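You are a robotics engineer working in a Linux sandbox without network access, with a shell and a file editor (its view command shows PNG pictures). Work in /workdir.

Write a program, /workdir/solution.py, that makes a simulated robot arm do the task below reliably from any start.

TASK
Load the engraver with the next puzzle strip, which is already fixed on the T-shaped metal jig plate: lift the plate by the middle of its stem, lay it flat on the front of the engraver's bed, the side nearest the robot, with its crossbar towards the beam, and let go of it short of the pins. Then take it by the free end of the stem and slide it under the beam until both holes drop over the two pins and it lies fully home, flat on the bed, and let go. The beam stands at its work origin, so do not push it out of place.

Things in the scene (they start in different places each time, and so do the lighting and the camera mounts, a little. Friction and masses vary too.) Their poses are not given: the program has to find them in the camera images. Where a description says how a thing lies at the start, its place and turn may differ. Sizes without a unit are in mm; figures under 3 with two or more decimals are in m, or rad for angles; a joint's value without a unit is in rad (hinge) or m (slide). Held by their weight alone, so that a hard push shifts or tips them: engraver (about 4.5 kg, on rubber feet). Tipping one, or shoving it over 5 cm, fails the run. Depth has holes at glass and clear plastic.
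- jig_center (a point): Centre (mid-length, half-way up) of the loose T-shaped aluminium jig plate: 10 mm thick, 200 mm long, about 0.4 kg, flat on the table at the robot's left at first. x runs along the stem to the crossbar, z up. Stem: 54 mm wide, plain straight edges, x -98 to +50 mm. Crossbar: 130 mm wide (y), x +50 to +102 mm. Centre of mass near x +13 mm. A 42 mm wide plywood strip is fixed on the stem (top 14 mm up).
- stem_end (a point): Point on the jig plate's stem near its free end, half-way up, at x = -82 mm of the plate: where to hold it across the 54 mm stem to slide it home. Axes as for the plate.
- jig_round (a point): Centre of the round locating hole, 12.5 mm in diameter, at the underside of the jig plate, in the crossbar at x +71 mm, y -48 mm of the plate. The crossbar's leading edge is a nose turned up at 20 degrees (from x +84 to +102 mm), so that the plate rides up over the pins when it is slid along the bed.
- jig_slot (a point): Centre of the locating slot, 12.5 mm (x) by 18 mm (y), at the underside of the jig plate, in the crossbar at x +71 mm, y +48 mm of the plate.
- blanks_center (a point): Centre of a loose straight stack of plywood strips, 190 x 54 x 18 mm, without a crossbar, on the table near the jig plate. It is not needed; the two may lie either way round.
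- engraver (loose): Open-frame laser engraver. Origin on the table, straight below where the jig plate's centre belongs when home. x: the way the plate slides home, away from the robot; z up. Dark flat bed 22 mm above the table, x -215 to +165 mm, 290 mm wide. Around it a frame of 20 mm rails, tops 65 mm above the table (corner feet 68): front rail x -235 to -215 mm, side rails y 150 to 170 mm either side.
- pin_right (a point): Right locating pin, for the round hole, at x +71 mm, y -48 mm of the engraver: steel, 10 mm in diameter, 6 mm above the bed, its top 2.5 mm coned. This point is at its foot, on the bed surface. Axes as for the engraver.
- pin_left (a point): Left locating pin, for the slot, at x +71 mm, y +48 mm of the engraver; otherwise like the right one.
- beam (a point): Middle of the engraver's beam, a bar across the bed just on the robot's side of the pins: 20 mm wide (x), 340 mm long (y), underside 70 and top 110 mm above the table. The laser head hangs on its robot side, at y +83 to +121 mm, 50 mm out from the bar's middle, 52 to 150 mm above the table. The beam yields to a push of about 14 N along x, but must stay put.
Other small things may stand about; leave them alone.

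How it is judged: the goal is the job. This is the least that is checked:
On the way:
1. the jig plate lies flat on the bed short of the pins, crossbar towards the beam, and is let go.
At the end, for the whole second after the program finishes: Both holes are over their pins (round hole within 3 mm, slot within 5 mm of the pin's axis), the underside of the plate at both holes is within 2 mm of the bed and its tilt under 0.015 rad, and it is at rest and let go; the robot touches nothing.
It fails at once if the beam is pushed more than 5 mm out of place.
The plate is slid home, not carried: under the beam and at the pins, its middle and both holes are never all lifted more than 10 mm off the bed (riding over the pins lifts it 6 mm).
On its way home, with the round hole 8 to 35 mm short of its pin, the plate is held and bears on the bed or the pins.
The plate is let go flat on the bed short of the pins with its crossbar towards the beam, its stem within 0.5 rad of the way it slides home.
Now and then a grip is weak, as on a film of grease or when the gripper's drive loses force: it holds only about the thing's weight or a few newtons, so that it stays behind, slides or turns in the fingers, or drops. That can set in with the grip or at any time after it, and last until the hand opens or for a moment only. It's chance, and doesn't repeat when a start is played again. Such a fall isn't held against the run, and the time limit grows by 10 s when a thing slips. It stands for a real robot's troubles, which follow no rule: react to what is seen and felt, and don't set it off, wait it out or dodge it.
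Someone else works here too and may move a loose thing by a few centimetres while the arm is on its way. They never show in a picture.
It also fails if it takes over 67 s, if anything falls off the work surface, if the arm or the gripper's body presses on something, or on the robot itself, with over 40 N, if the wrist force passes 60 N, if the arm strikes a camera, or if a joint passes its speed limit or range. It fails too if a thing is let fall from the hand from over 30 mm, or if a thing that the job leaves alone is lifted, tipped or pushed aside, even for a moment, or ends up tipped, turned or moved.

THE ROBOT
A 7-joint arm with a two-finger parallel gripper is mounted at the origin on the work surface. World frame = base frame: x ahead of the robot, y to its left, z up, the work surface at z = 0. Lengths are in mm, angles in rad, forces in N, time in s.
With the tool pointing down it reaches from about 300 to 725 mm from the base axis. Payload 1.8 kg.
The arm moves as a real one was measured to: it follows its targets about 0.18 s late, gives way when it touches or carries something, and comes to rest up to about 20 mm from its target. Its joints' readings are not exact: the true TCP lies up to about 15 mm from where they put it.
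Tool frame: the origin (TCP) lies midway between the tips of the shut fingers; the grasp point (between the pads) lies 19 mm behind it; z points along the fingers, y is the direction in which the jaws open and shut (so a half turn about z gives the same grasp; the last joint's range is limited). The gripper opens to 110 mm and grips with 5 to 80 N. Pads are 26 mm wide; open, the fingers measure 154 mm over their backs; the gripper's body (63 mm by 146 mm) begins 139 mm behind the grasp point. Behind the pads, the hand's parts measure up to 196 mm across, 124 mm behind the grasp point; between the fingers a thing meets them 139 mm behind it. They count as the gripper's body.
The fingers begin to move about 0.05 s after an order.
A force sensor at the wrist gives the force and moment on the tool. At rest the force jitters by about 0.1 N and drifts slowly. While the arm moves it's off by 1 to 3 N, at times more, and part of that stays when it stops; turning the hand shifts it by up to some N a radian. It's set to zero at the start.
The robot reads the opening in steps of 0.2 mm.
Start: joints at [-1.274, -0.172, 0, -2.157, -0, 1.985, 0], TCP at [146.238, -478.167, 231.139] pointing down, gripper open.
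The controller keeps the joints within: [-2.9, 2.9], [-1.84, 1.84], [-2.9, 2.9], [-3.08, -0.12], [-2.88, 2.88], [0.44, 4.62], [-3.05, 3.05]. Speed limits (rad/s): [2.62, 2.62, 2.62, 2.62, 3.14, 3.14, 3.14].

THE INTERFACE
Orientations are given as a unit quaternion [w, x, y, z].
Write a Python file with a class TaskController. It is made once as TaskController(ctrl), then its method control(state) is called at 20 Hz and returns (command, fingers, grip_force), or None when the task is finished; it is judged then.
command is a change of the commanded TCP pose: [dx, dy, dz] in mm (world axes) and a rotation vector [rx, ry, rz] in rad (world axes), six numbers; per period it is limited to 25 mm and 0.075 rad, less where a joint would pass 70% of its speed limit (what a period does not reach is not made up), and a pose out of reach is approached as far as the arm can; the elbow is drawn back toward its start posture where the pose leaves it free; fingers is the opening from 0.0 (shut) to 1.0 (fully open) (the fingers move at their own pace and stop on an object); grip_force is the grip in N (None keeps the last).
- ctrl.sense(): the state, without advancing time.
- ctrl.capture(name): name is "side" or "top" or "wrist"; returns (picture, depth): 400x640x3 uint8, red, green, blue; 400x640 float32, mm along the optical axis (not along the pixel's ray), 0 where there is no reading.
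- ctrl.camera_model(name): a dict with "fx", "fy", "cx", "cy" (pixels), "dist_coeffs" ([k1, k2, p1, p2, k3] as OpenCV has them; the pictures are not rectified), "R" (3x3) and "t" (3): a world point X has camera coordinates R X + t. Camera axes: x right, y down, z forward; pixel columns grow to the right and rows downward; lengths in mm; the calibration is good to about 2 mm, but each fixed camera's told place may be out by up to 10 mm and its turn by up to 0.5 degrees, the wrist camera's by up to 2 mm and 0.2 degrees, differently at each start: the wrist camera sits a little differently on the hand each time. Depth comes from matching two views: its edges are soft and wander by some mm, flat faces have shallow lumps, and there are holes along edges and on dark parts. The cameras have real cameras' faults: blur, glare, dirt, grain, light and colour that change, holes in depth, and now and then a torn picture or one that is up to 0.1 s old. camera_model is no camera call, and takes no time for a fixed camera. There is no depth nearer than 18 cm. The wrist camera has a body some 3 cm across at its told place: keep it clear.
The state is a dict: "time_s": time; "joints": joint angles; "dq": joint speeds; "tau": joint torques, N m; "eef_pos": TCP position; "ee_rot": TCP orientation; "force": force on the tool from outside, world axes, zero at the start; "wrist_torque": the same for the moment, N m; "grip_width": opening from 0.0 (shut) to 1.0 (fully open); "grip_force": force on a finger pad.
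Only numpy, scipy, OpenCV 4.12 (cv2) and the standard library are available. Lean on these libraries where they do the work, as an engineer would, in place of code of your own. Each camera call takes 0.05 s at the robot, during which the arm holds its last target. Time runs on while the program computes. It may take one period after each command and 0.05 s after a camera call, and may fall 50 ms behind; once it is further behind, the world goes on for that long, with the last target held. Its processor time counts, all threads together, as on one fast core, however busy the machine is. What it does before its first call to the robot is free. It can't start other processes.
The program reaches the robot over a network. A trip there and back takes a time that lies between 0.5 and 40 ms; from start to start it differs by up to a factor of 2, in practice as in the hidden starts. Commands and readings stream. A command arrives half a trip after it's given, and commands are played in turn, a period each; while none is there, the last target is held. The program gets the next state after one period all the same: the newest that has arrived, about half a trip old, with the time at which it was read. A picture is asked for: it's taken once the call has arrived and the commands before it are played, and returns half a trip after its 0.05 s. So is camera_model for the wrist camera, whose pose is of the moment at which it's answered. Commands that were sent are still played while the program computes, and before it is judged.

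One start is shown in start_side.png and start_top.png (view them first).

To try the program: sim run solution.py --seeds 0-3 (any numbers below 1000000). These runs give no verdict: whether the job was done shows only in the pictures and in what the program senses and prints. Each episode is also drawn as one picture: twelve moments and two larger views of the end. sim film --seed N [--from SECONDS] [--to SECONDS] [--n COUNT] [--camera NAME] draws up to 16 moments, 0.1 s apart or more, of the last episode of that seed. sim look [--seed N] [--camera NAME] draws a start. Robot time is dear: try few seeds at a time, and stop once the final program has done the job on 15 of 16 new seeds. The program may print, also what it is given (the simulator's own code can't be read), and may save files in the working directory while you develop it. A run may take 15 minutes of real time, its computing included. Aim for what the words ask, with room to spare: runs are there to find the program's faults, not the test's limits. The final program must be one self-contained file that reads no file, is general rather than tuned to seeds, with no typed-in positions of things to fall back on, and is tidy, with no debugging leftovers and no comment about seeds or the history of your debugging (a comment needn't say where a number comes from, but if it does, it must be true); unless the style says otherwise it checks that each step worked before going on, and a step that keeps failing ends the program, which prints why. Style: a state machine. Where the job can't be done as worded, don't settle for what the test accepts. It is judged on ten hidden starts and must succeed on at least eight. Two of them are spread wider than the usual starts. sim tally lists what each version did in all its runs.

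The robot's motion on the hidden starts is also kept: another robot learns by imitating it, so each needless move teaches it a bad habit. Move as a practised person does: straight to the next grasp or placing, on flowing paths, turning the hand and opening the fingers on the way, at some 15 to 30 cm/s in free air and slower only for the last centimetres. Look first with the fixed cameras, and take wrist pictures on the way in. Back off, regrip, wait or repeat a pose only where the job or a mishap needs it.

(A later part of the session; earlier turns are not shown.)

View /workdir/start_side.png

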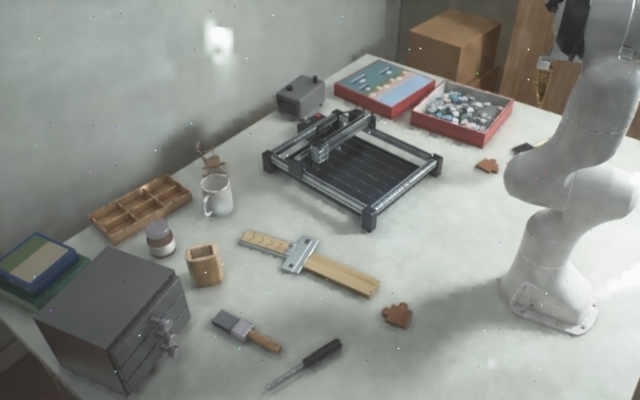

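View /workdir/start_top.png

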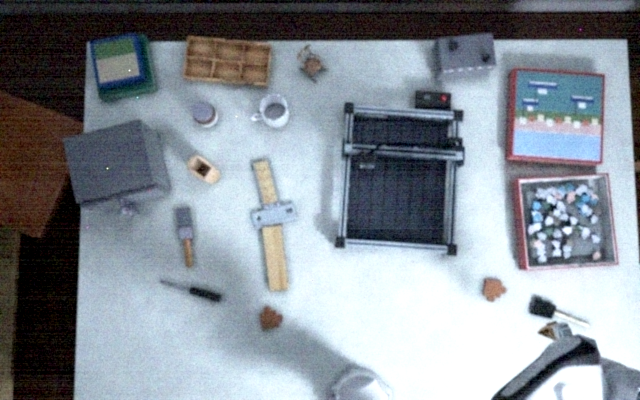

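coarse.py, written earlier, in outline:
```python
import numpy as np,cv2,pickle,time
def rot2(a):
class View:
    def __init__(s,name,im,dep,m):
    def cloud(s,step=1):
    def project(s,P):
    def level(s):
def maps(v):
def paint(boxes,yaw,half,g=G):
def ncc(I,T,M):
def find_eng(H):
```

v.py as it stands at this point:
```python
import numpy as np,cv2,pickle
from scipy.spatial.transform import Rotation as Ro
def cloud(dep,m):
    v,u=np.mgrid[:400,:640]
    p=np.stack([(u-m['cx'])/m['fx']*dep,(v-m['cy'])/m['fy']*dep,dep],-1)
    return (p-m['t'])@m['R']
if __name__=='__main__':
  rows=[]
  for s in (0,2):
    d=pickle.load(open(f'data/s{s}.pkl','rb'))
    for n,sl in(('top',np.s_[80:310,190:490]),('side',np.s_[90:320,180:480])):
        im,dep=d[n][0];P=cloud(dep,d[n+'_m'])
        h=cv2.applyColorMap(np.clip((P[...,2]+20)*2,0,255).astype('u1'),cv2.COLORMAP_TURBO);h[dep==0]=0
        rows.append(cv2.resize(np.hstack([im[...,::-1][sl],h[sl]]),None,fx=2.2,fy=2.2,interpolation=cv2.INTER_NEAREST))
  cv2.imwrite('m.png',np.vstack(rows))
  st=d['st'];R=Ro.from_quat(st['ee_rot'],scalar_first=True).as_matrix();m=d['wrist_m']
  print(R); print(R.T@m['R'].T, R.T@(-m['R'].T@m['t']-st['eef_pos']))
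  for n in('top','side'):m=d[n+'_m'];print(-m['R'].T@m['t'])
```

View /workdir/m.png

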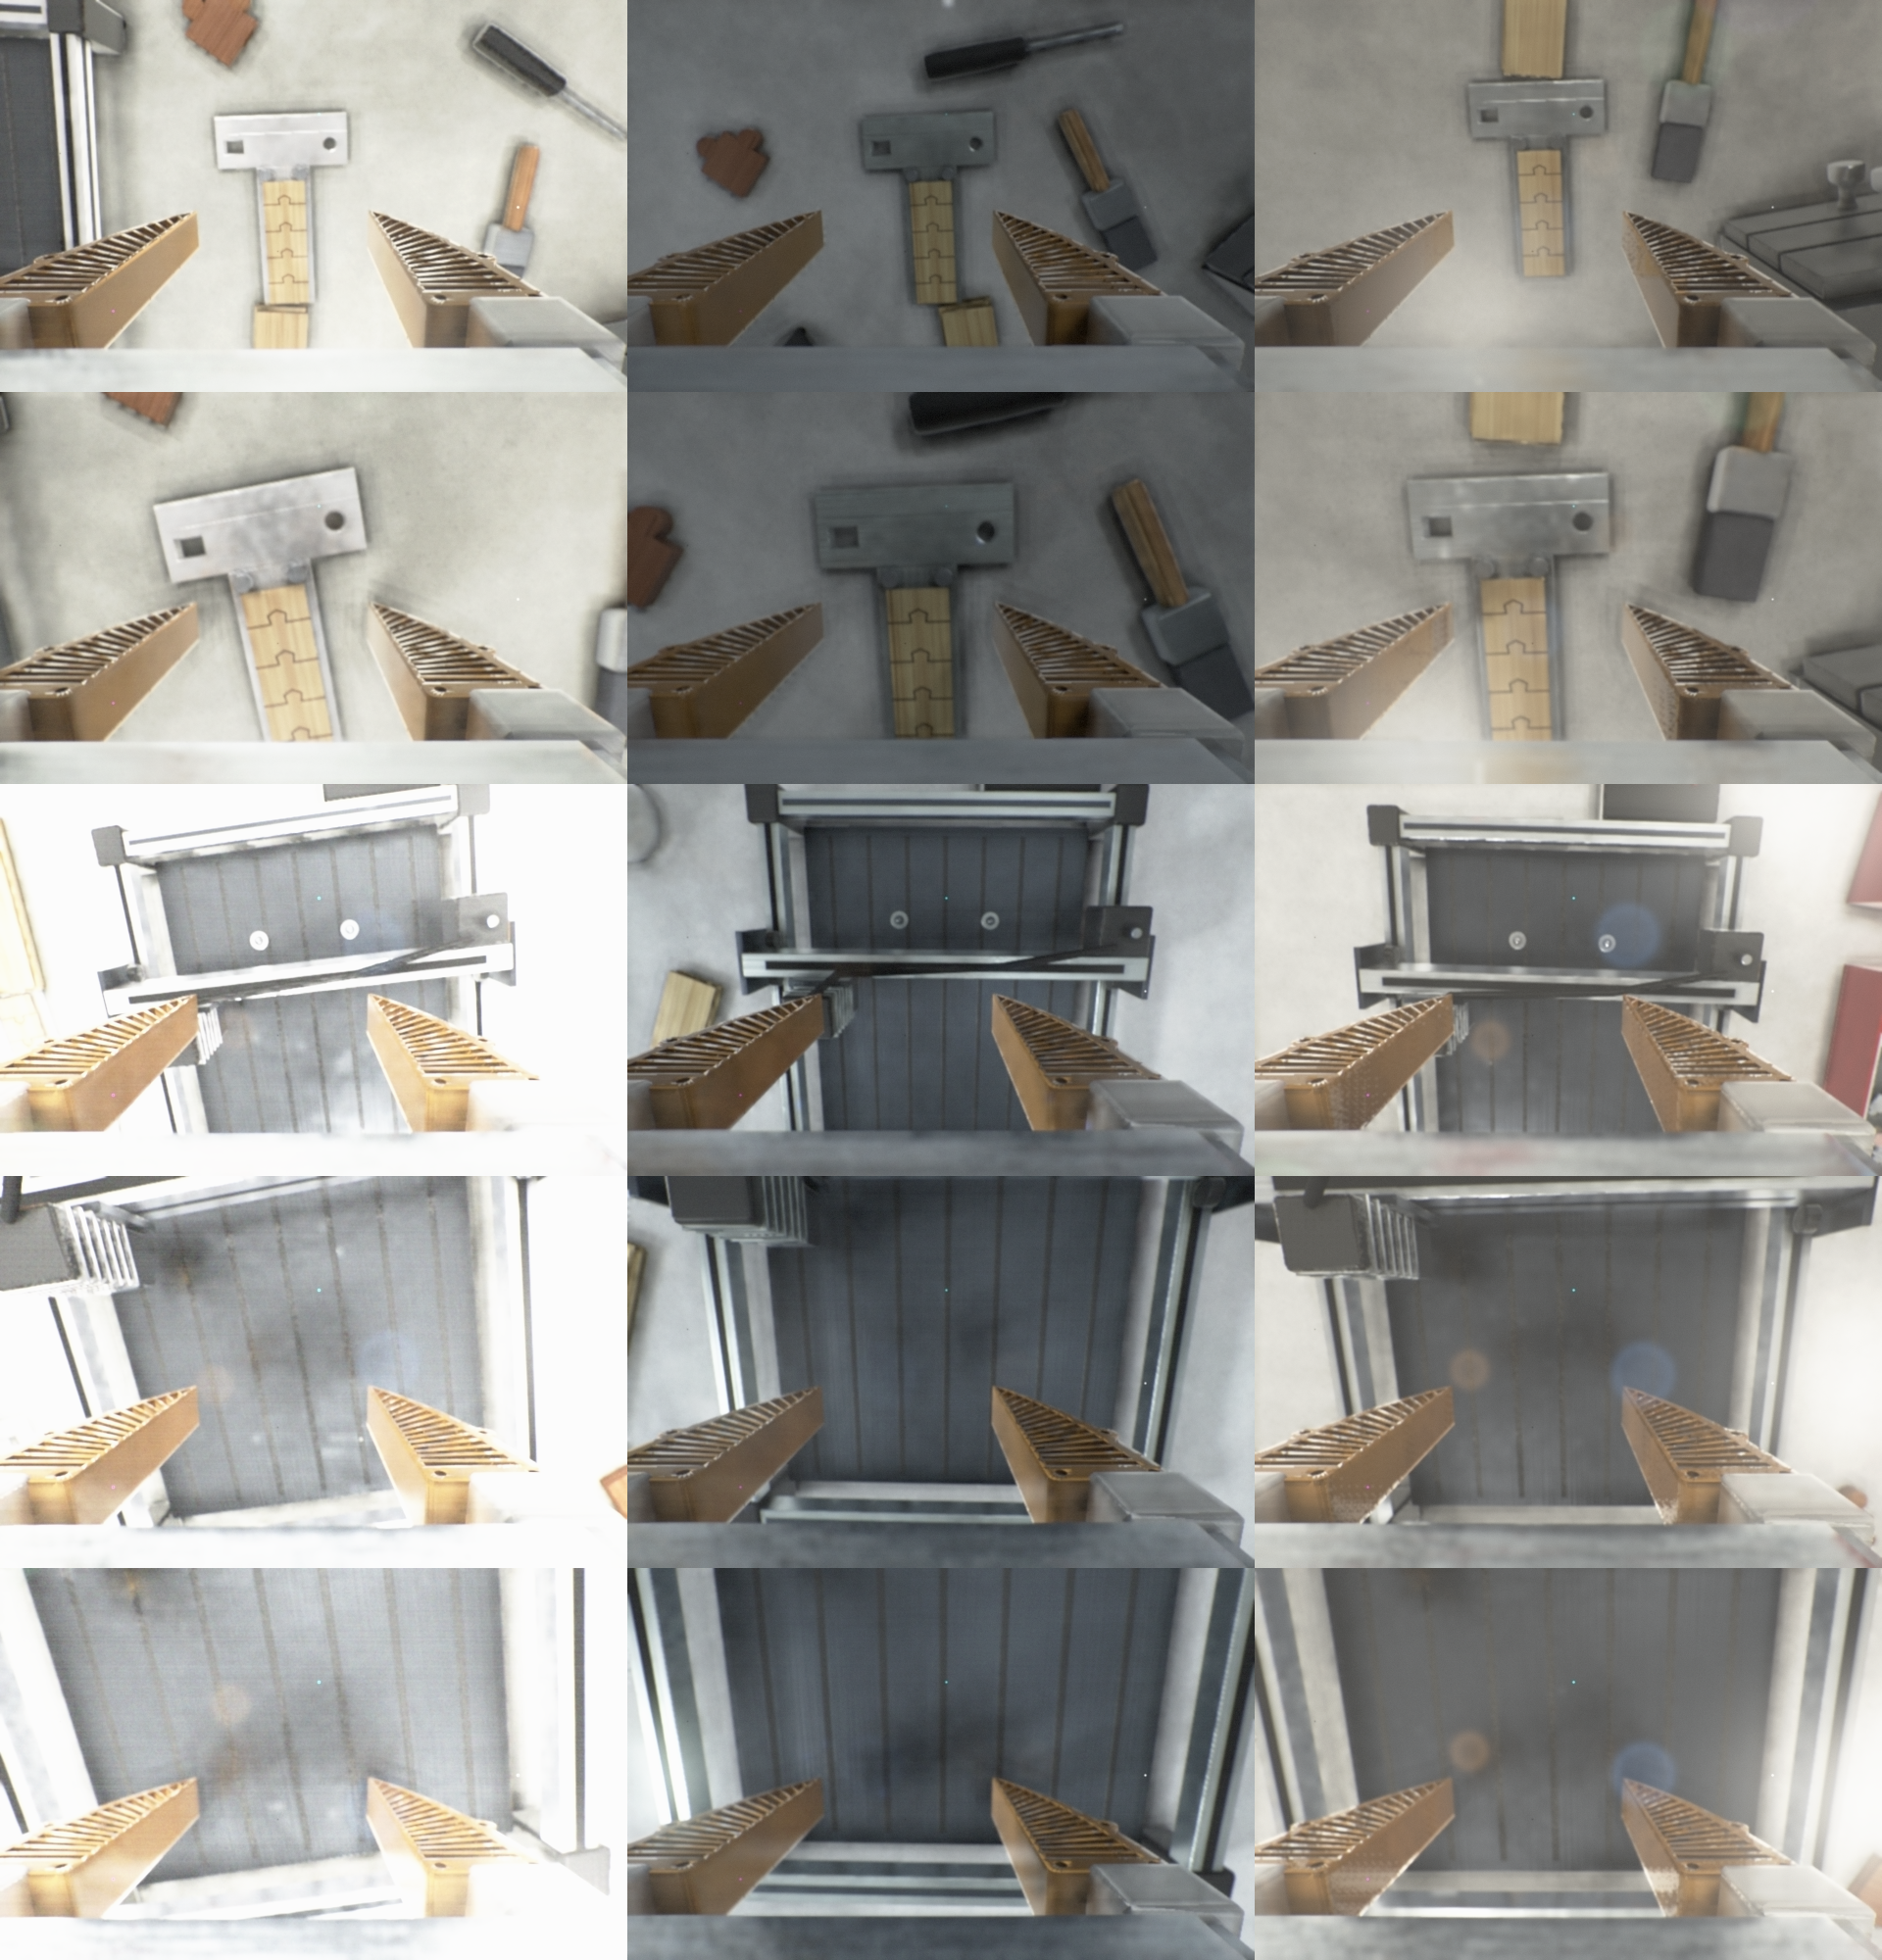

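```bash
cd /workdir; cat > rect.py <<'E'
from coarse import *
from scipy.spatial.transform import Rotation as Ro
np.set_printoptions(suppress=True,linewidth=200,precision=4)
TAB={0:((536,-76,.02),(472,266,3.22)),1:((652,-8,-.04),(394,366,2.59)),2:((568,-146,.06),(586,390,3.22))}
out=[];out2=[];out3=[]
for s in range(3):
    log,pics=pickle.load(open(f'data/p1_{s}.pkl','rb'))
    print('q7',min(l[0]['joints'][6] for l in log))
    for tag,im,d,m,a,b,c in pics:
        if tag in('mv','lim'):continue
        v=View('wrist',im,d,m);P=v.cloud(3);tcp=c['eef_pos'];o=TAB[s][tag[0]=='p']
        z0=0 if tag[0]=='p' else 22
        if z0:
            q=(P[:,:2]-o[:2])@rot2(o[2]);P=P[(q[:,0]>-195)&(q[:,0]<150)&(abs(q[:,1])<125)]
        P=P[abs(P[:,2]-z0)<18];A=np.c_[P[:,:2]-tcp[:2],np.ones(len(P))];k=np.array([0,0,np.median(P[:,2])])
        for tol in(8,4,2.5,2):ok=abs(P[:,2]-A@k)<tol;k=np.linalg.lstsq(A[ok],P[ok,2],rcond=None)[0]
        print(s,tag,k,ok.sum(),(P[ok,2]-A[ok]@k).std().round(2),tcp.round(1))
        n=np.r_[-k[:2],1];Q=Ro.from_rotvec(np.cross(n,[0,0,1])).as_matrix()
        C=Q@(-v.R.T@v.t-tcp)+tcp-[0,0,k[2]-z0];v.R=v.R@Q.T;v.t=-v.R@C
        def ortho(xs,ys,z):
            x,y=np.meshgrid(xs,ys,indexing='ij');p=np.stack([x,y],-1)@rot2(o[2]).T+o[:2]
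            return cv2.remap(im,v.project(np.dstack([p,x*0+z])).astype('f4'),None,1)[...,::-1]
        if tag=='p60':out.append(ortho(np.arange(130,-130,-1/3),np.arange(100,-100,-1/3),10))
        if tag=='e190':out2.append(ortho(np.arange(100,-280,-2/3),np.arange(200,-200,-2/3),22))
        if tag in('p60','e100','e190'):
            Z=((v.rays*d[...,None]-v.t)@v.R)[...,2];h=cv2.applyColorMap(np.clip(Z*(10 if z0==0 else 2)+20,0,255).astype('u1'),20);h[d==0]=0
            if s==1:out3.append(h[:,20:620])
cv2.imwrite('m.png',np.vstack([np.hstack(out),np.hstack(out2),np.hstack(out3)]))
E
python3 rect.py
```

View /workdir/m.png

```text
q7 -3.0351888830301132
0 p150 [ 0.0258 -0.0148  4.3774] 13479 0.78 [461.7 263.  147. ]
0 p60 [ 0.0254 -0.0134  3.2313] 14946 0.7 [466.2 262.2  45.4]
0 p30 [ 0.0241 -0.011   3.2691] 16035 0.69 [467.7 261.1  18.7]
0 e190 [ 0.0102 -0.0193 26.3808] 5124 0.77 [435.8 -77.8 180.8]
0 eover [ 0.0115 -0.0218 27.1771] 4473 0.77 [563.4 -77.3 179.5]
0 e100 [ 0.0112 -0.0158 26.1689] 8175 0.7 [432.5 -74.5  93.1]
0 e50b [ 0.0108 -0.0126 25.7155] 10860 0.67 [376.  -75.6  40. ]
0 e50 [ 0.0116 -0.0138 26.1291] 11061 0.67 [440.  -81.2  43.4]
0 touch [ 0.0114 -0.0133 25.9216] 12512 0.66 [437.  -80.4  25.7]
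q7 -1.8264379640831343
1 p150 [ 0.0269 -0.0077  3.3988] 16100 0.77 [385.1 361.3 147.1]
1 p60 [ 0.0254 -0.0053  3.3614] 14751 0.7 [389.9 364.1  56.8]
1 p30 [ 0.0246 -0.0043  3.4494] 14287 0.69 [390.1 363.4  27.5]
1 e190 [ 0.0142 -0.0206 26.2189] 4916 0.78 [548.9  -7.9 186.3]
1 eover [ 0.0144 -0.0244 27.3756] 4244 0.76 [680.6 -12.2 185.5]
1 e100 [ 0.0139 -0.0191 26.165 ] 8231 0.7 [549.8  -2.2  97.4]
1 e50b [ 0.014  -0.0156 25.7137] 10349 0.68 [493.7  -0.   44.8]
1 e50 [ 0.0145 -0.0172 26.2555] 11103 0.67 [559.2  -2.8  48. ]
1 touch [ 0.014  -0.017  25.9779] 12503 0.66 [553.8  -3.1  26.6]
q7 -2.5985736174585803
2 p150 [ 0.0298 -0.0116  2.784 ] 14557 0.76 [585.5 385.7 143.6]
2 p60 [ 0.0288 -0.0107  3.2922] 14346 0.69 [584.7 385.5  54.2]
2 p30 [ 0.0285 -0.0101  3.5558] 13978 0.68 [584.2 385.   25.7]
2 e190 [ 0.0083 -0.0263 23.9254] 4666 0.78 [ 468.2 -152.6  187.4]
2 eover [ 0.0092 -0.0282 25.0796] 4637 0.78 [ 595.8 -147.2  185.3]
2 e100 [ 0.0088 -0.0231 24.2248] 7238 0.71 [ 466.  -149.6   98.3]
2 e50b [ 0.0083 -0.0202 24.0039] 10316 0.68 [ 409.9 -153.9   45.3]
2 e50 [ 0.0093 -0.0213 24.471 ] 9841 0.68 [ 474.1 -154.2   48.5]
2 touch [ 0.0094 -0.0207 24.2947] 12124 0.66 [ 470.2 -152.9   26. ]
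```

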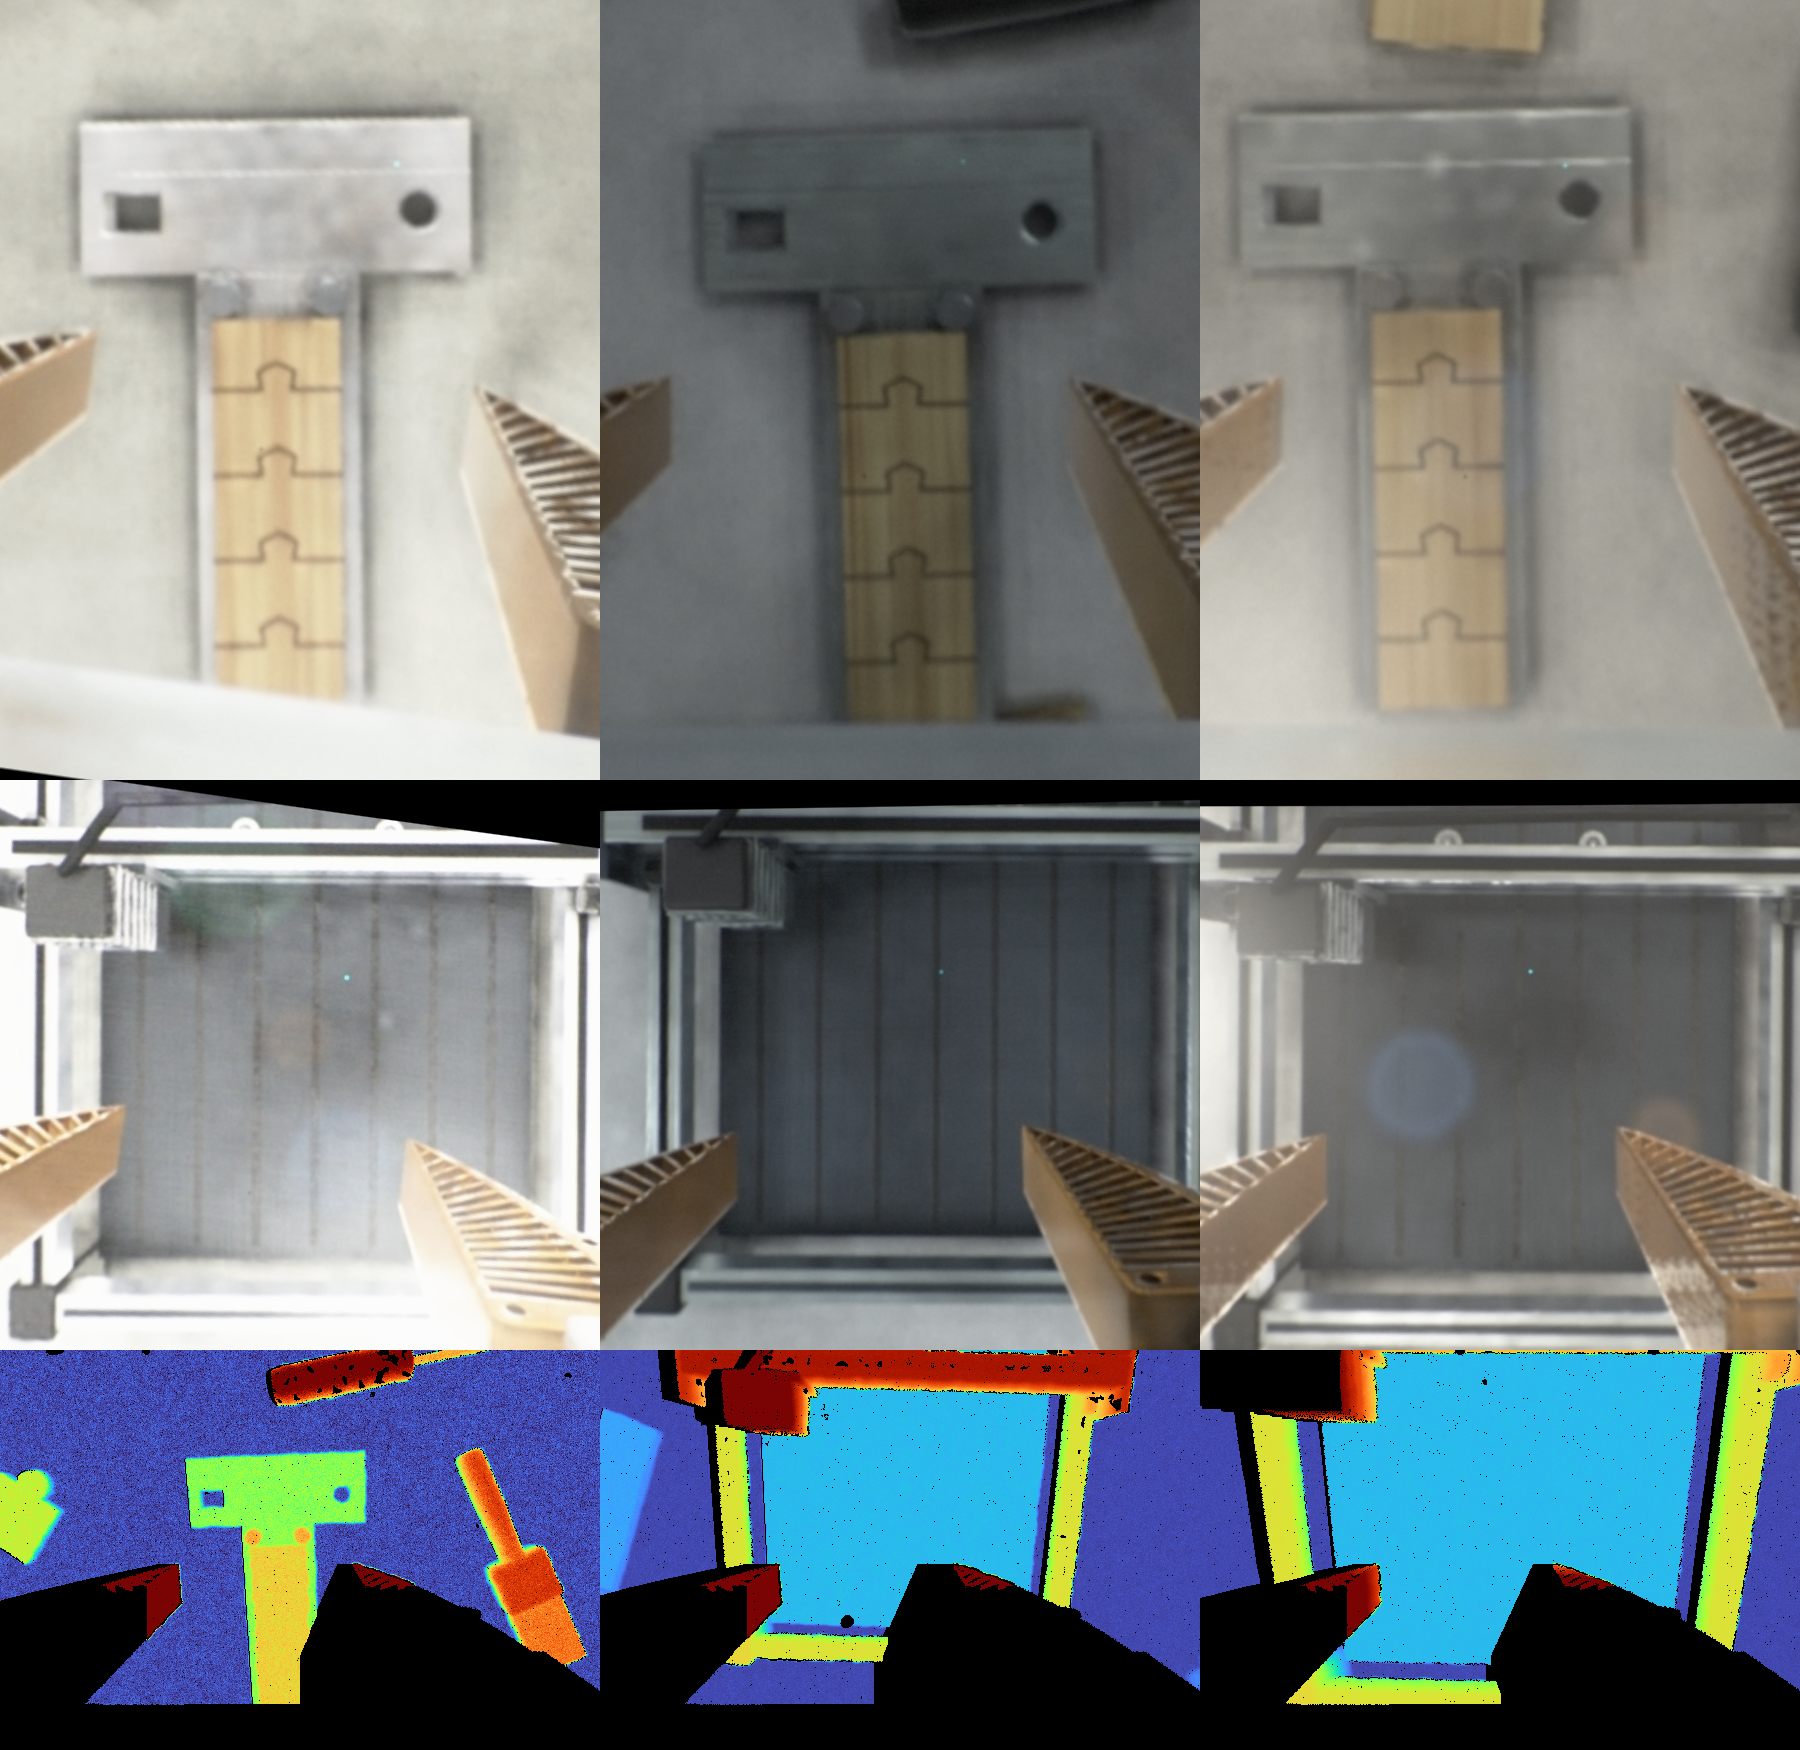

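```bash
cd /workdir; cat > part1.py <<'E'
"""Load the engraver: lay the jig plate on the bed, regrip it by the stem's end, slide it onto the pins.

Units are mm, rad, N and s. A flat pose is (x, y, yaw). A hand pose is (x, y, z, tilt x, tilt y, yaw),
with the fingers pointing down at zero tilt.
"""
from collections import Counter, deque, namedtuple
from itertools import product

import cv2
import numpy as np
from scipy.ndimage import gaussian_filter1d
from scipy.optimize import least_squares
from scipy.spatial.transform import Rotation

cv2.setNumThreads(1)

# The things.
BED_Z = 22.0
PLATE_TOP = 10.0
STRIP_TOP = 14.0
STRIP_X = (-95.0, 36.0)
STEM_WIDTH = 54.0
HOLE_X = 71.0
BEAM_X = 36.0
GANTRY_BOXES = (((BEAM_X - 12, BEAM_X + 12), (-180, 180), (68, 112)),
                ((BEAM_X - 54, BEAM_X), (79, 125), (48, 152)))

# The robot.
JAW_SPAN = 110.0
HAND_BODY_ROW = 345         # the gripper's body fills the wrist picture from this row down


# ---------------------------------------------------------------- flat poses

def wrap(angle):
    return (angle + np.pi) % (2 * np.pi) - np.pi


def turn(yaw):
    return np.array([[np.cos(yaw), -np.sin(yaw)], [np.sin(yaw), np.cos(yaw)]])


def to_world(frame, points):
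    """Points (x, y[, z]) given in a flat frame, in the world."""
    out = np.array(points, float)
    out[..., :2] = out[..., :2] @ turn(frame[2]).T + frame[:2]
    return out


def to_local(frame, points):
    out = np.array(points, float)
    out[..., :2] = (out[..., :2] - frame[:2]) @ turn(frame[2])
    return out


def compose(frame, pose):
    return np.r_[to_world(frame, pose[:2]), frame[2] + pose[2]]


def relative(frame, pose):
    return np.r_[to_local(frame, pose[:2]), wrap(pose[2] - frame[2])]


def flat(hand):
    return hand[[0, 1, 5]]


def hand_rotation(hand):
    return Rotation.from_rotvec([hand[3], hand[4], 0]) * Rotation.from_euler("xz", [np.pi, hand[5]])


# ---------------------------------------------------------------- cameras

class Lens:
    """A camera's intrinsics and the rays of every step-th pixel."""

    def __init__(self, model, step):
        self.focal = np.array([model["fx"], model["fy"]])
        self.centre = np.array([model["cx"], model["cy"]])
        self.distortion = np.array(model["dist_coeffs"], float)
        self.grid = np.s_[::step, ::step]
        rows, cols = np.mgrid[:400:step, :640:step].astype(np.float32)
        matrix = np.r_[np.c_[np.diag(self.focal), self.centre], [[0, 0, 1]]]
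        rays = cv2.undistortPoints(np.dstack([cols, rows]).reshape(-1, 1, 2), matrix, self.distortion)
        self.rays = np.dstack([rays.reshape(*rows.shape, 2), np.ones_like(rows)])

    def pixels(self, points):
        """Pixels of points in the camera's frame (the lenses have radial distortion only)."""
        ray = points[..., :2] / np.maximum(points[..., 2:], 20.0)
        r2 = np.minimum((ray ** 2).sum(-1, keepdims=True), 2.0)
        return ray * (1 + self.distortion[0] * r2 + self.distortion[1] * r2 ** 2) * self.focal + self.centre


def fit_plane(points, origin, tolerances):
    """Trimmed fit of z = a x + b y + c about origin: (a, b, c) and the share of inliers, or None."""
    if len(points) < 150:
        return None
    design = np.c_[points[:, :2] - origin[:2], np.ones(len(points))]
    plane = np.array([0, 0, np.median(points[:, 2])])
    for tolerance in tolerances:
        near = abs(points[:, 2] - design @ plane) < tolerance
        if near.sum() < 100:
            return None
        plane = np.linalg.lstsq(design[near], points[near, 2], rcond=None)[0]
    return plane, near.mean()


class View:
    """One picture with its camera's pose, as brightness, wood colour and a point cloud."""

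    def __init__(self, lens, picture, depth, axes, position):
        self.lens, self.depth, self.axes, self.position = lens, depth, axes, position
        colour = picture.astype(np.float32)
        self.channels = {"light": cv2.cvtColor(colour, cv2.COLOR_RGB2GRAY) / (colour[::8, ::8].mean() + 10),
                         "wood": cv2.transform(cv2.log(colour + 15), np.array([[0.6, 0.4, -1.0]]))}
        self.clear = np.ones(depth.shape, np.uint8)

    def pixels(self, points):
        return self.lens.pixels((points - self.position) @ self.axes).astype(np.float32)

    def hide(self, corners):
        """Ignore the part of the picture covered by a convex body."""
        cv2.fillConvexPoly(self.clear, cv2.convexHull(self.pixels(corners).astype(np.int32)), 0)

    def cloud(self):
        """World points and their wood colour."""
        grid = self.lens.grid
        seen = (self.depth[grid] > 0) & (self.clear[grid] > 0)
        points = self.lens.rays[seen] * self.depth[grid][seen][:, None]
        return points @ self.axes.T + self.position, self.channels["wood"][grid][seen]

    def level(self, points, height, pivot):
        """Correct the camera's pose so that the surface among the points lies level at its known height.

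        Returns how far the surface seemed to be out at the pivot, (z, tilt x, tilt y), or None.
        """
        fit = fit_plane(points[abs(points[:, 2] - height) < 30][::5], pivot, (12, 7, 4, 3))
        if fit is None or np.hypot(*fit[0][:2]) > 0.08:
            return None
        slope_x, slope_y, z = fit[0]
        upright = Rotation.from_rotvec([-slope_y, slope_x, 0]).as_matrix()
        self.axes = upright @ self.axes
        self.position = upright @ (self.position - pivot) + pivot - [0, 0, z - height]
        return np.array([z - height, slope_y, -slope_x])


# ---------------------------------------------------------------- coarse search in a plan view

# Spots on or beside a thing, with the height and the wood colour (0 or 1) expected there; None is any.
Patch = namedtuple("Patch", "spots height wood weight")


def spots(xs, ys):
    return np.array(list(product(xs, ys)), float)


PLATE_PATCHES = (
    Patch(spots(np.linspace(-88, 29, 8), (-14, 0, 14)), STRIP_TOP, 1, 2.0),
    Patch(spots((58, 76, 94), (-58, -36, -12, 12, 36, 58)), PLATE_TOP, 0, 2.0),
    Patch(spots((44, 50), (-14, 0, 14)), PLATE_TOP, 0, 0.5),
    Patch(spots(np.linspace(-80, 30, 5), (-28, 28)), None, 0, 1.0),
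    Patch(spots(np.linspace(-75, 38, 5), (-40, 40)), 0, 0, 1.0),
    Patch(spots((60, 90), (-76, 76)), 0, 0, 0.4),
    Patch(spots((113,), (-55, 55)), 0, None, 0.3),
    Patch(spots((-104, -120), (-14, 0, 14)), 0, 0, 0.5),
)
ENGRAVER_PATCHES = (
    Patch(spots(np.linspace(-205, -15, 7), (-165, -155, 155, 165)), 65, None, 2.0),
    Patch(spots((-230, -220, 170, 180), np.linspace(-130, 130, 7)), 65, None, 2.0),
    Patch(spots((BEAM_X - 6, BEAM_X + 6), np.linspace(-130, 60, 6)), 110, None, 1.0),
    Patch(spots((-200, -150, -100, -50), (-135, -70, 70, 135)), BED_Z, None, 1.0),
    Patch(spots((BEAM_X - 20,), np.linspace(-130, 60, 6)), BED_Z, None, 0.5),
    Patch(np.r_[spots((-190, -120, -50), (-182, 182)), spots((-247,), (-100, 0, 100))], 0, None, 0.7),
)


class PlanView:
    """Height and wood colour on a square grid over the table."""

    CELL = 4.0
    UNSEEN_COST = 0.4

    def __init__(self, view, centre, half_size):
        self.corner = np.asarray(centre[:2]) - half_size
        self.size = size = int(2 * half_size / self.CELL)
        points, wood = view.cloud()
        row, col = np.rint((points[:, :2] - self.corner) / self.CELL).astype(int).T
        inside = (row >= 0) & (row < size) & (col >= 0) & (col < size) & (points[:, 2] < 200)
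        cell = (row * size + col)[inside]

        def spread(values):
            total = np.bincount(cell, values, size * size).reshape(size, size).astype(np.float32)
            return cv2.GaussianBlur(total, (5, 5), 0.6)

        count = spread(None) + 1e-6
        self.seen = count > 0.02
        self.height = spread(points[inside, 2]) / count
        # Wood colour is taken against its surroundings, as the light's colour varies over the table.
        wood = spread(wood[inside] - np.median(wood[::16])) / count
        around = cv2.medianBlur(np.clip(wood * 200 + 128, 0, 255).astype(np.uint8), 45)
        wood -= (around.astype(np.float32) - 128) / 200
        strongest = cv2.dilate(cv2.blur(wood, (5, 5)), np.ones((13, 13)))
        self.wood = np.clip(1.6 * wood / np.maximum(strongest, 0.16) - 0.3, 0, 1)

    def places(self, mask):
        """The positions of every other cell of a mask."""
        return np.argwhere(mask[::2, ::2]) * 2 * self.CELL + self.corner

    def match(self, patches, floor, tolerance, places, yaws):
        """The misfit (0 to 1) of a thing standing at height floor, by yaw and place."""
        cells = np.rint((places - self.corner) / self.CELL).astype(int) @ [self.size, 1]
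        turns = np.array([turn(yaw).T for yaw in yaws])
        misfit = np.zeros((len(yaws), len(places)), np.float32)
        for patch in patches:
            terms = []
            if patch.height is not None:
                terms.append(np.minimum(((self.height - floor - patch.height) / tolerance) ** 2, 1))
            if patch.wood is not None:
                terms.append(abs(self.wood - patch.wood))
            cost = np.where(self.seen, np.mean(terms, axis=0), self.UNSEEN_COST).astype(np.float32).ravel()
            offsets = np.rint(patch.spots @ turns / self.CELL).astype(int) @ [self.size, 1]
            for total, offset in zip(misfit, offsets):
                total += patch.weight * cost.take(offset[:, None] + cells, mode="clip").mean(0)
        return misfit / sum(patch.weight for patch in patches)

    def best_near(self, patches, floor, tolerance, guess, reach, swing):
        """The best flat pose within reach and swing of a guess, and its misfit."""
        for step, steps, yaw_steps in ((2 * self.CELL, int(reach / 8), int(swing / 0.06)), (self.CELL, 2, 2)):
            shifts = step * np.arange(-steps, steps + 1)
            places = guess[:2] + spots(shifts, shifts)
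            yaws = guess[2] + 0.0075 * step * np.arange(-yaw_steps, yaw_steps + 1)
            misfit = self.match(patches, floor, tolerance, places, yaws)
            yaw, place = np.unravel_index(misfit.argmin(), misfit.shape)
            guess = np.r_[places[place], yaws[yaw]]
        return guess, float(misfit.min())

    def plate_near(self, guess, floor, reach, swing):
        return self.best_near(PLATE_PATCHES, floor, 8.0, guess, reach, swing)

    def engraver_near(self, guess, reach, swing):
        return self.best_near(ENGRAVER_PATCHES, 0.0, 22.0, guess, reach, swing)

    def find_engraver(self):
        """The engraver's flat pose and misfit."""
        places = self.places(abs(cv2.blur(self.height, (61, 61)) - 42) < 18)
        if not len(places):
            return None, 1.0
        yaws = np.arange(-0.9, 0.9, 0.06)
        misfit = self.match(ENGRAVER_PATCHES, 0.0, 22.0, places, yaws)
        yaw, place = np.unravel_index(misfit.argmin(), misfit.shape)
        return self.engraver_near(np.r_[places[place], yaws[yaw]], 8, 0.06)

    def find_plates(self, floor):
        """The few likeliest distinct flat poses of the plate, each with its misfit."""
        places = self.places((self.wood > 0.6) & (abs(self.height - floor - STRIP_TOP) < 9) | self.gaps_in_wood())
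        if not len(places):
            return []
        yaws = np.arange(-np.pi, np.pi, 0.1)
        misfit = self.match(PLATE_PATCHES, floor, 8.0, places, yaws)
        found = []
        for _ in range(4):
            yaw, place = np.unravel_index(misfit.argmin(), misfit.shape)
            found.append(self.plate_near(np.r_[places[place], yaws[yaw]], floor, 0, 0))
            misfit[np.ix_(abs(wrap(yaws - yaws[yaw])) < 0.6, np.hypot(*(places - places[place]).T) < 50)] = 1
        return found

    def gaps_in_wood(self):
        """Cells without depth next to wood."""
        return ~self.seen & (cv2.blur(self.wood, (15, 15)) > 0.2)


# ---------------------------------------------------------------- fine fit to edges in the picture

class Outline:
    """Short pieces of a thing's edges and marks, to which its flat pose is fitted."""

    STEP = 0.4

    def __init__(self, lines):
        """Each line is (start, end, z, kind): a "light" or "wood" edge with more of it on the left, or a "groove"."""
        pieces = []
        for start, end, z, kind in lines:
            start, end = np.r_[start, z], np.r_[end, z]
            length = np.linalg.norm(end - start)
            count = max(1, round(length / 22))
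            normal = np.cross([0, 0, 1], end - start) / length
            pieces += [(run, normal, kind) for run in np.split(np.linspace(start, end, 9 * count), count)]
        self.runs, self.normals, self.kinds = map(np.array, zip(*pieces))

    def measure(self, view, pose, floor, reach):
        """The pieces that show, and how far each lies along its normal from where the pose puts it."""
        across = np.arange(-reach - 3, reach + 3.01, self.STEP)
        runs = self.runs + [0, 0, floor]
        first, last = (view.pixels(to_world(pose, runs + s * self.normals[:, None])) for s in (-1, 1))
        pixels = (first + last)[:, :, None] / 2 + (last - first)[:, :, None] / 2 * across[:, None]
        pixels = pixels.reshape(-1, len(across), 2).astype(np.float32)

        def profiles(image):
            return cv2.remap(image, pixels, None, cv2.INTER_LINEAR).reshape(len(runs), -1, len(across)).mean(1)

        light, wood = profiles(view.channels["light"]), profiles(view.channels["wood"])
        kinds = self.kinds[:, None]
        response = np.where(kinds == "groove", 12 * gaussian_filter1d(light - wood, 3.5, order=2),
                            gaussian_filter1d(np.where(kinds == "wood", wood, light), 2.0, order=1))
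        within = np.flatnonzero(abs(across) <= reach)
        peak = within[response[:, within].argmax(1)]
        before, at, after = (response[np.arange(len(runs)), peak + k] for k in (-1, 0, 1))
        shows = (profiles(view.clear)[:, within].min(1) > 0.99) & (at > 0.004) & (at > before) & (at > after)
        bend = np.minimum(before - 2 * at + after, -1e-9)
        return shows, (across[peak] + self.STEP * (before - after) / (2 * bend))[shows]

    def fit(self, view, pose, floor, reaches):
        """The refined flat pose and the number of pieces that agree with it."""
        for reach in reaches:
            shows, offsets = self.measure(view, pose, floor, reach)
            if len(offsets) < 5:
                return pose, 0
            (x, y, _), (nx, ny, _) = self.runs[shows].mean(1).T, self.normals[shows].T
            # The last rows keep the pose where it was in any direction that no piece pins down.
            design = np.r_[np.c_[nx, ny, (x * ny - y * nx) / 100], 0.05 * np.eye(3)]
            wanted = np.r_[offsets, 0, 0, 0]
            best = least_squares(lambda move: design @ move - wanted, np.linalg.lstsq(design, wanted, rcond=None)[0],
                                 jac=lambda move: design, loss="cauchy", f_scale=reach / 5, ftol=1e-3)
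            pose = compose(pose, best.x / [1, 1, 100])
        return pose, int((abs(best.fun[:-3]) < 1.2).sum())


PLATE_OUTLINE = Outline(
    [((-92, -21), (33, -21), STRIP_TOP, "wood"), ((33, 21), (-92, 21), STRIP_TOP, "wood"),
     ((-92, -27), (33, -27), PLATE_TOP, "light"), ((33, 27), (-92, 27), PLATE_TOP, "light")]
    + [((STRIP_X[1], y), (STRIP_X[1], y + 12), STRIP_TOP, "wood") for y in (-18, -6, 6)]
    + [((STRIP_X[0], y + 12), (STRIP_X[0], y), STRIP_TOP, "wood") for y in (-18, -6, 6)]
    + [((x, -65), (x + 15, -65), PLATE_TOP, "light") for x in (53, 68, 83)]
    + [((x + 15, 65), (x, 65), PLATE_TOP, "light") for x in (53, 68, 83)])
BED_OUTLINE = Outline(
    [((-195, 145), (15, 145), BED_Z, "light"), ((15, -145), (-195, -145), BED_Z, "light"),
     ((-215, -125), (-215, 125), BED_Z, "light")]
    + [((-195, y), (15, y), BED_Z, "groove") for y in (-117, -78, 78, 117)])
E
cat > t1.py <<'E'
from part1 import *
import pickle,time
np.set_printoptions(suppress=True,linewidth=220,precision=2)
def mk(im,d,m,step):
    return View(Lens(m,step),im,d,m['R'].T,-m['R'].T@m['t'])
res={}
for s in range(6):
    d=pickle.load(open(f'data/s{s}.pkl','rb'))
    for n in('side','top'):
        v=mk(*d[n][0],d[n+'_m'],1);t=time.process_time();P=v.cloud()[0];P=P[np.hypot(P[:,0]-450,P[:,1]-100)<500];v.level(P,0,np.array([450,100,0.]))
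        pv=PlanView(v,(500,100),700);t1=time.process_time();e=pv.find_engraver();t2=time.process_time();p=pv.find_plates(0)
        print(s,n,e[0],'%.2f'%e[1],[(a,round(b,2)) for a,b in p[:3]],np.diff([t,t1,t2,time.process_time()]))
    res[s]=(e[0],p[0][0])
for s in range(3):
    log,pics=pickle.load(open(f'data/p1_{s}.pkl','rb'))
    for tag,im,d,m,a,b,c in pics:
        if tag=='mv':continue
        v=mk(im,d,m,2);t=time.process_time();v.clear[345:]=0;R=Rotation.from_quat(c['ee_rot'],scalar_first=True)
        for sg in(-1,1):v.hide(R.apply([(x,sg*(55+y),z) for x in(-17,17) for y,z in((-4,4),(8,4),(-4,-125),(45,-125),(60,-100))])+c['eef_pos'])
        P=v.cloud()[0];e,p=res[s]
        if tag[0]=='p' or tag=='lim':
            v.level(P,0,c['eef_pos']);g,mf=PlanView(v,p,220).plate_near(p,0,56,.4);O=PLATE_OUTLINE;f,n=O.fit(v,g,0,(5,2.5))
        else:
            q=to_local(e,P);v.level(P[(abs(q[:,0]+25)<180)&(abs(q[:,1])<135)],22,c['eef_pos'])
            g,mf=PlanView(v,e,330).engraver_near(e,48,.13);O=BED_OUTLINE
            P=v.cloud()[0]
            for bx in GANTRY_BOXES:v.hide(to_world(g,list(product(*bx))))
            f,n=O.fit(v,g,0,(7,3))
            q=to_local(f,P);k=(abs(q[:,2]-110)<2.5)&(abs(q[:,1])<70)&(abs(q[:,0]-35)<30)
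            if k.sum()>100:print('   beam',np.percentile(q[k,0],[2,50,98]))
            k=(abs(q[:,2]-65)<2.5)&(abs(q[:,1])<70)&(abs(q[:,0]+225)<30)
            if k.sum()>100:print('   front',np.percentile(q[k,0],[2,50,98]))
            if tag=='eover':
                for y in(-48,48):
                    G=np.stack(np.meshgrid(np.arange(-14,14.1,.25),np.arange(-14,14.1,.25),indexing='ij'),-1)
                    I=cv2.remap(v.channels['light'],v.pixels(to_world(f,np.dstack([G+[71,y],G[...,0]*0+22]))),None,1)
                    mm=(I>(np.median(I)+np.percentile(I,92))/2).astype('u1');cn=max(cv2.findContours(mm,0,1)[0],key=len);(a_,b_),r=cv2.minEnclosingCircle(cn);print('   pin',round(b_/4-14,2),round(a_/4-14,2),round(r/4,1))
        print(s,tag,g,'%.2f'%mf,f[:2],'%.4f'%f[2],n,'%.3f'%(time.process_time()-t))
        if tag in('p60','e100'):
            sh,o=O.measure(v,f,0,3);mid=O.runs.mean(1)[sh];nn=O.normals[sh]
            key=[(k,'x' if abs(n_[0])>.5 else 'y',round(m_[0] if abs(n_[0])>.5 else m_[1])) for k,m_,n_ in zip(O.kinds[sh],mid,nn)];o=o*nn.sum(1)
            print('     ',[f"{k[0]}{k[1]}{k[2]}:{np.median([x for x,kk in zip(o,key) if kk==k]):.1f}/{np.std([x for x,kk in zip(o,key) if kk==k]):.1f}({key.count(k)})" for k in sorted(set(key))])
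E
OMP_NUM_THREADS=1 OPENBLAS_NUM_THREADS=1 python3 t1.py
```

```text
0 side [1056.    792.      0.24] 0.49 [(array([472.  , 264.  ,  -2.98]), 0.11), (array([464.  , 500.  ,   0.03]), 0.25), (array([504.  , 264.  ,  -0.01]), 0.27)] [0.07 0.05 0.08]
0 top [536. -76.  -0.] 0.21 [(array([480., 268.,  -3.]), 0.14), (array([536.  , 268.  ,   0.03]), 0.25), (array([472. , 268. ,  -0.1]), 0.26)] [0.07 0.04 0.08]
1 side [1104.    752.     -0.51] 0.48 [(array([396.  , 356.  ,   2.59]), 0.06), (array([408.  , 352.  ,  -0.44]), 0.24), (array([464.  , 516.  ,  -0.24]), 0.27)] [0.07 0.06 0.08]
1 top [652.    -8.    -0.06] 0.22 [(array([388.  , 380.  ,   2.59]), 0.1), (array([440.  , 352.  ,  -0.41]), 0.25), (array([ 200., -588.,   -2.]), 0.26)] [0.04 0.03 0.05]
2 side [1116.    756.     -0.45] 0.49 [(array([584.  , 392.  ,  -3.07]), 0.06), (array([640., 392.,  -0.]), 0.23), (array([440.  , 384.  ,   0.02]), 0.24)] [0.04 0.03 0.05]
2 top [ 568.   -152.      0.06] 0.27 [(array([576.  , 388.  ,  -3.07]), 0.1), (array([432.  , 376.  ,   0.13]), 0.19), (array([624.  , 392.  ,   0.13]), 0.23)] [0.04 0.03 0.05]
3 side [1076.    792.      0.42] 0.48 [(array([440.  , 424.  ,   2.59]), 0.09), (array([472.  , 404.  ,  -0.54]), 0.23), (array([480. , 396. ,   2.7]), 0.26)] [0.05 0.03 0.06]
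3 top [ 548.   -116.     -0.09] 0.25 [(array([436.  , 420.  ,   2.59]), 0.1), (array([488.  , 384.  ,  -0.58]), 0.24), (array([432.  , 420.  ,  -0.41]), 0.27)] [0.05 0.03 0.05]
4 side [1080.    776.     -0.42] 0.48 [(array([424.  , 292.  ,   2.96]), 0.09), (array([424.  , 288.  ,  -0.28]), 0.27), (array([600. , 192. ,  -0.5]), 0.27)] [0.07 0.03 0.08]
4 top [ 568.   -120.      0.03] 0.22 [(array([420.  , 296.  ,   2.93]), 0.09), (array([412.  , 296.  ,  -0.38]), 0.27), (array([476.  , 280.  ,  -0.24]), 0.27)] [0.07 0.04 0.08]
5 side [1096.    768.     -0.42] 0.49 [(array([452.  , 260.  ,   2.86]), 0.07), (array([488.  , 252.  ,  -0.18]), 0.27), (array([440.  , 276.  ,   2.29]), 0.27)] [0.06 0.05 0.08]
5 top [596.   -56.    -0.09] 0.26 [(array([444.  , 260.  ,   2.92]), 0.11), (array([472.  , 256.  ,  -0.14]), 0.26), (array([644.  , 276.  ,  -0.07]), 0.27)] [0.06 0.04 0.08]
0 p150 [484.   256.    -3.06] 0.08 [482.94 258.45] -3.0519 33 0.025
0 lim [480. 260.  -3.] 0.06 [482.05 259.03] -3.0509 33 0.030
0 p60 [480.   256.    -3.03] 0.06 [483.5  259.75] -3.0490 29 0.030
      ['lighty-65:0.1/0.1(3)', 'lighty-27:0.1/0.1(5)', 'lighty27:0.2/0.1(5)', 'lighty65:0.1/0.1(3)', 'woodx36:0.1/0.3(3)', 'woody-21:-0.0/0.1(5)', 'woody21:-0.3/0.1(5)']
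0 p30 [480.   260.    -3.06] 0.06 [483.59 260.39] -3.0444 26 0.014
   beam [28.59 38.01 47.71]
   front [-234.25 -223.97 -215.53]
0 e190 [532. -96.  -0.] 0.35 [530.86 -87.48] 0.0070 33 0.024
   beam [28.86 40.74 48.7 ]
   pin -0.25 13.75 9.3
   pin -4.12 14.0 9.6
0 eover [ 532.   -104.     -0.03] 0.33 [ 532. -104.] -0.0300 0 0.031
   beam [ 5.08  7.9  13.06]
0 e100 [556. -96.  -0.] 0.35 [556.04 -94.  ] -0.0021 8 0.038
      ['groovey-117:-0.5/0.0(1)', 'groovey-78:-2.8/0.0(1)', 'groovey78:-2.9/0.0(1)', 'lighty-145:0.2/0.4(7)']
0 e50b [ 492. -104.   -0.] 0.39 [ 492.02 -108.4 ] 0.0071 7 0.035
0 e50 [556. -96.  -0.] 0.33 [555.48 -85.19] 0.1827 3 0.033
0 touch [ 548.   -104.     -0.12] 0.37 [ 547.57 -107.59] -0.2160 0 0.033
1 p150 [408.   356.     2.59] 0.06 [408.45 357.83] 2.6137 22 0.027
1 p60 [408.   360.     2.59] 0.05 [408.28 359.36] 2.6196 20 0.028
      ['lighty-65:0.1/0.1(3)', 'lighty27:-0.3/0.0(1)', 'lighty65:-0.1/0.2(3)', 'woodx36:-0.1/0.2(3)', 'woody-21:-0.2/0.1(5)', 'woody21:0.4/0.2(5)']
1 p30 [404.   360.     2.62] 0.07 [408.26 359.66] 2.6193 23 0.028
   beam [22.86 33.11 44.03]
   front [-233.59 -222.4  -215.24]
1 e190 [656. -44.  -0.] 0.40 [662.28 -40.92] -0.0081 8 0.036
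   beam [31.72 45.4  50.03]
   pin 5.53 -2.87 14.0
   pin 6.81 -6.99 10.0
1 eover [656.   -20.    -0.12] 0.35 [657.25  -7.97] -0.0418 6 0.041
1 e100 [688.   -44.    -0.06] 0.40 [688.19 -40.58] -0.0344 10 0.035
      ['groovey-117:1.2/0.0(1)', 'groovey78:-1.4/0.9(2)', 'groovey117:0.7/0.5(5)', 'lighty-145:-0.3/0.9(7)']
1 e50b [624.   -36.    -0.12] 0.37 [620.22 -26.71] -0.0384 36 0.031
1 e50 [680.   -28.    -0.03] 0.37 [679.93 -30.33] -0.0370 32 0.028
1 touch [672.   -36.    -0.06] 0.37 [672.36 -29.96] -0.0379 25 0.032
2 p150 [580.   380.    -3.07] 0.01 [578.61 378.78] -3.0491 27 0.014
2 p60 [596.   368.    -3.01] 0.03 [596.09 370.68] -3.0433 28 0.014
      ['lighty-65:-0.1/0.0(3)', 'lighty-27:-0.3/0.3(6)', 'lighty27:0.4/0.0(3)', 'lighty65:0.1/0.1(3)', 'woodx36:-0.1/0.3(3)', 'woody-21:-0.1/0.2(5)', 'woody21:0.3/0.1(5)']
2 p30 [592.   372.    -3.07] 0.04 [596.02 371.06] -3.0413 27 0.014
   beam [30.76 39.47 48.78]
   front [-234.74 -224.41 -215.92]
2 e190 [ 556. -172.   -0.] 0.38 [ 555.73 -160.1 ] 0.0476 34 0.018
   beam [34.68 42.63 48.25]
   pin 3.9 -3.5 11.4
   pin 7.88 3.7 12.0
2 eover [ 556. -132.   -0.] 0.35 [ 555.94 -120.55] 0.0583 12 0.021
2 e100 [ 604.   -148.      0.18] 0.41 [ 605.15 -154.66] 0.0613 32 0.017
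      ['groovey-117:0.2/0.5(7)', 'groovey-78:0.0/0.4(5)', 'groovey78:0.2/0.3(8)', 'groovey117:0.1/1.0(5)', 'lighty-145:0.7/0.2(6)', 'lighty145:-0.5/0.1(4)']
2 e50b [ 572.   -164.      0.06] 0.38 [ 571.42 -154.85] 0.0675 21 0.020
2 e50 [ 580.   -164.      0.06] 0.33 [ 580. -164.] 0.0600 0 0.016
2 touch [ 580.   -164.      0.06] 0.36 [ 580. -164.] 0.0600 0 0.015
```

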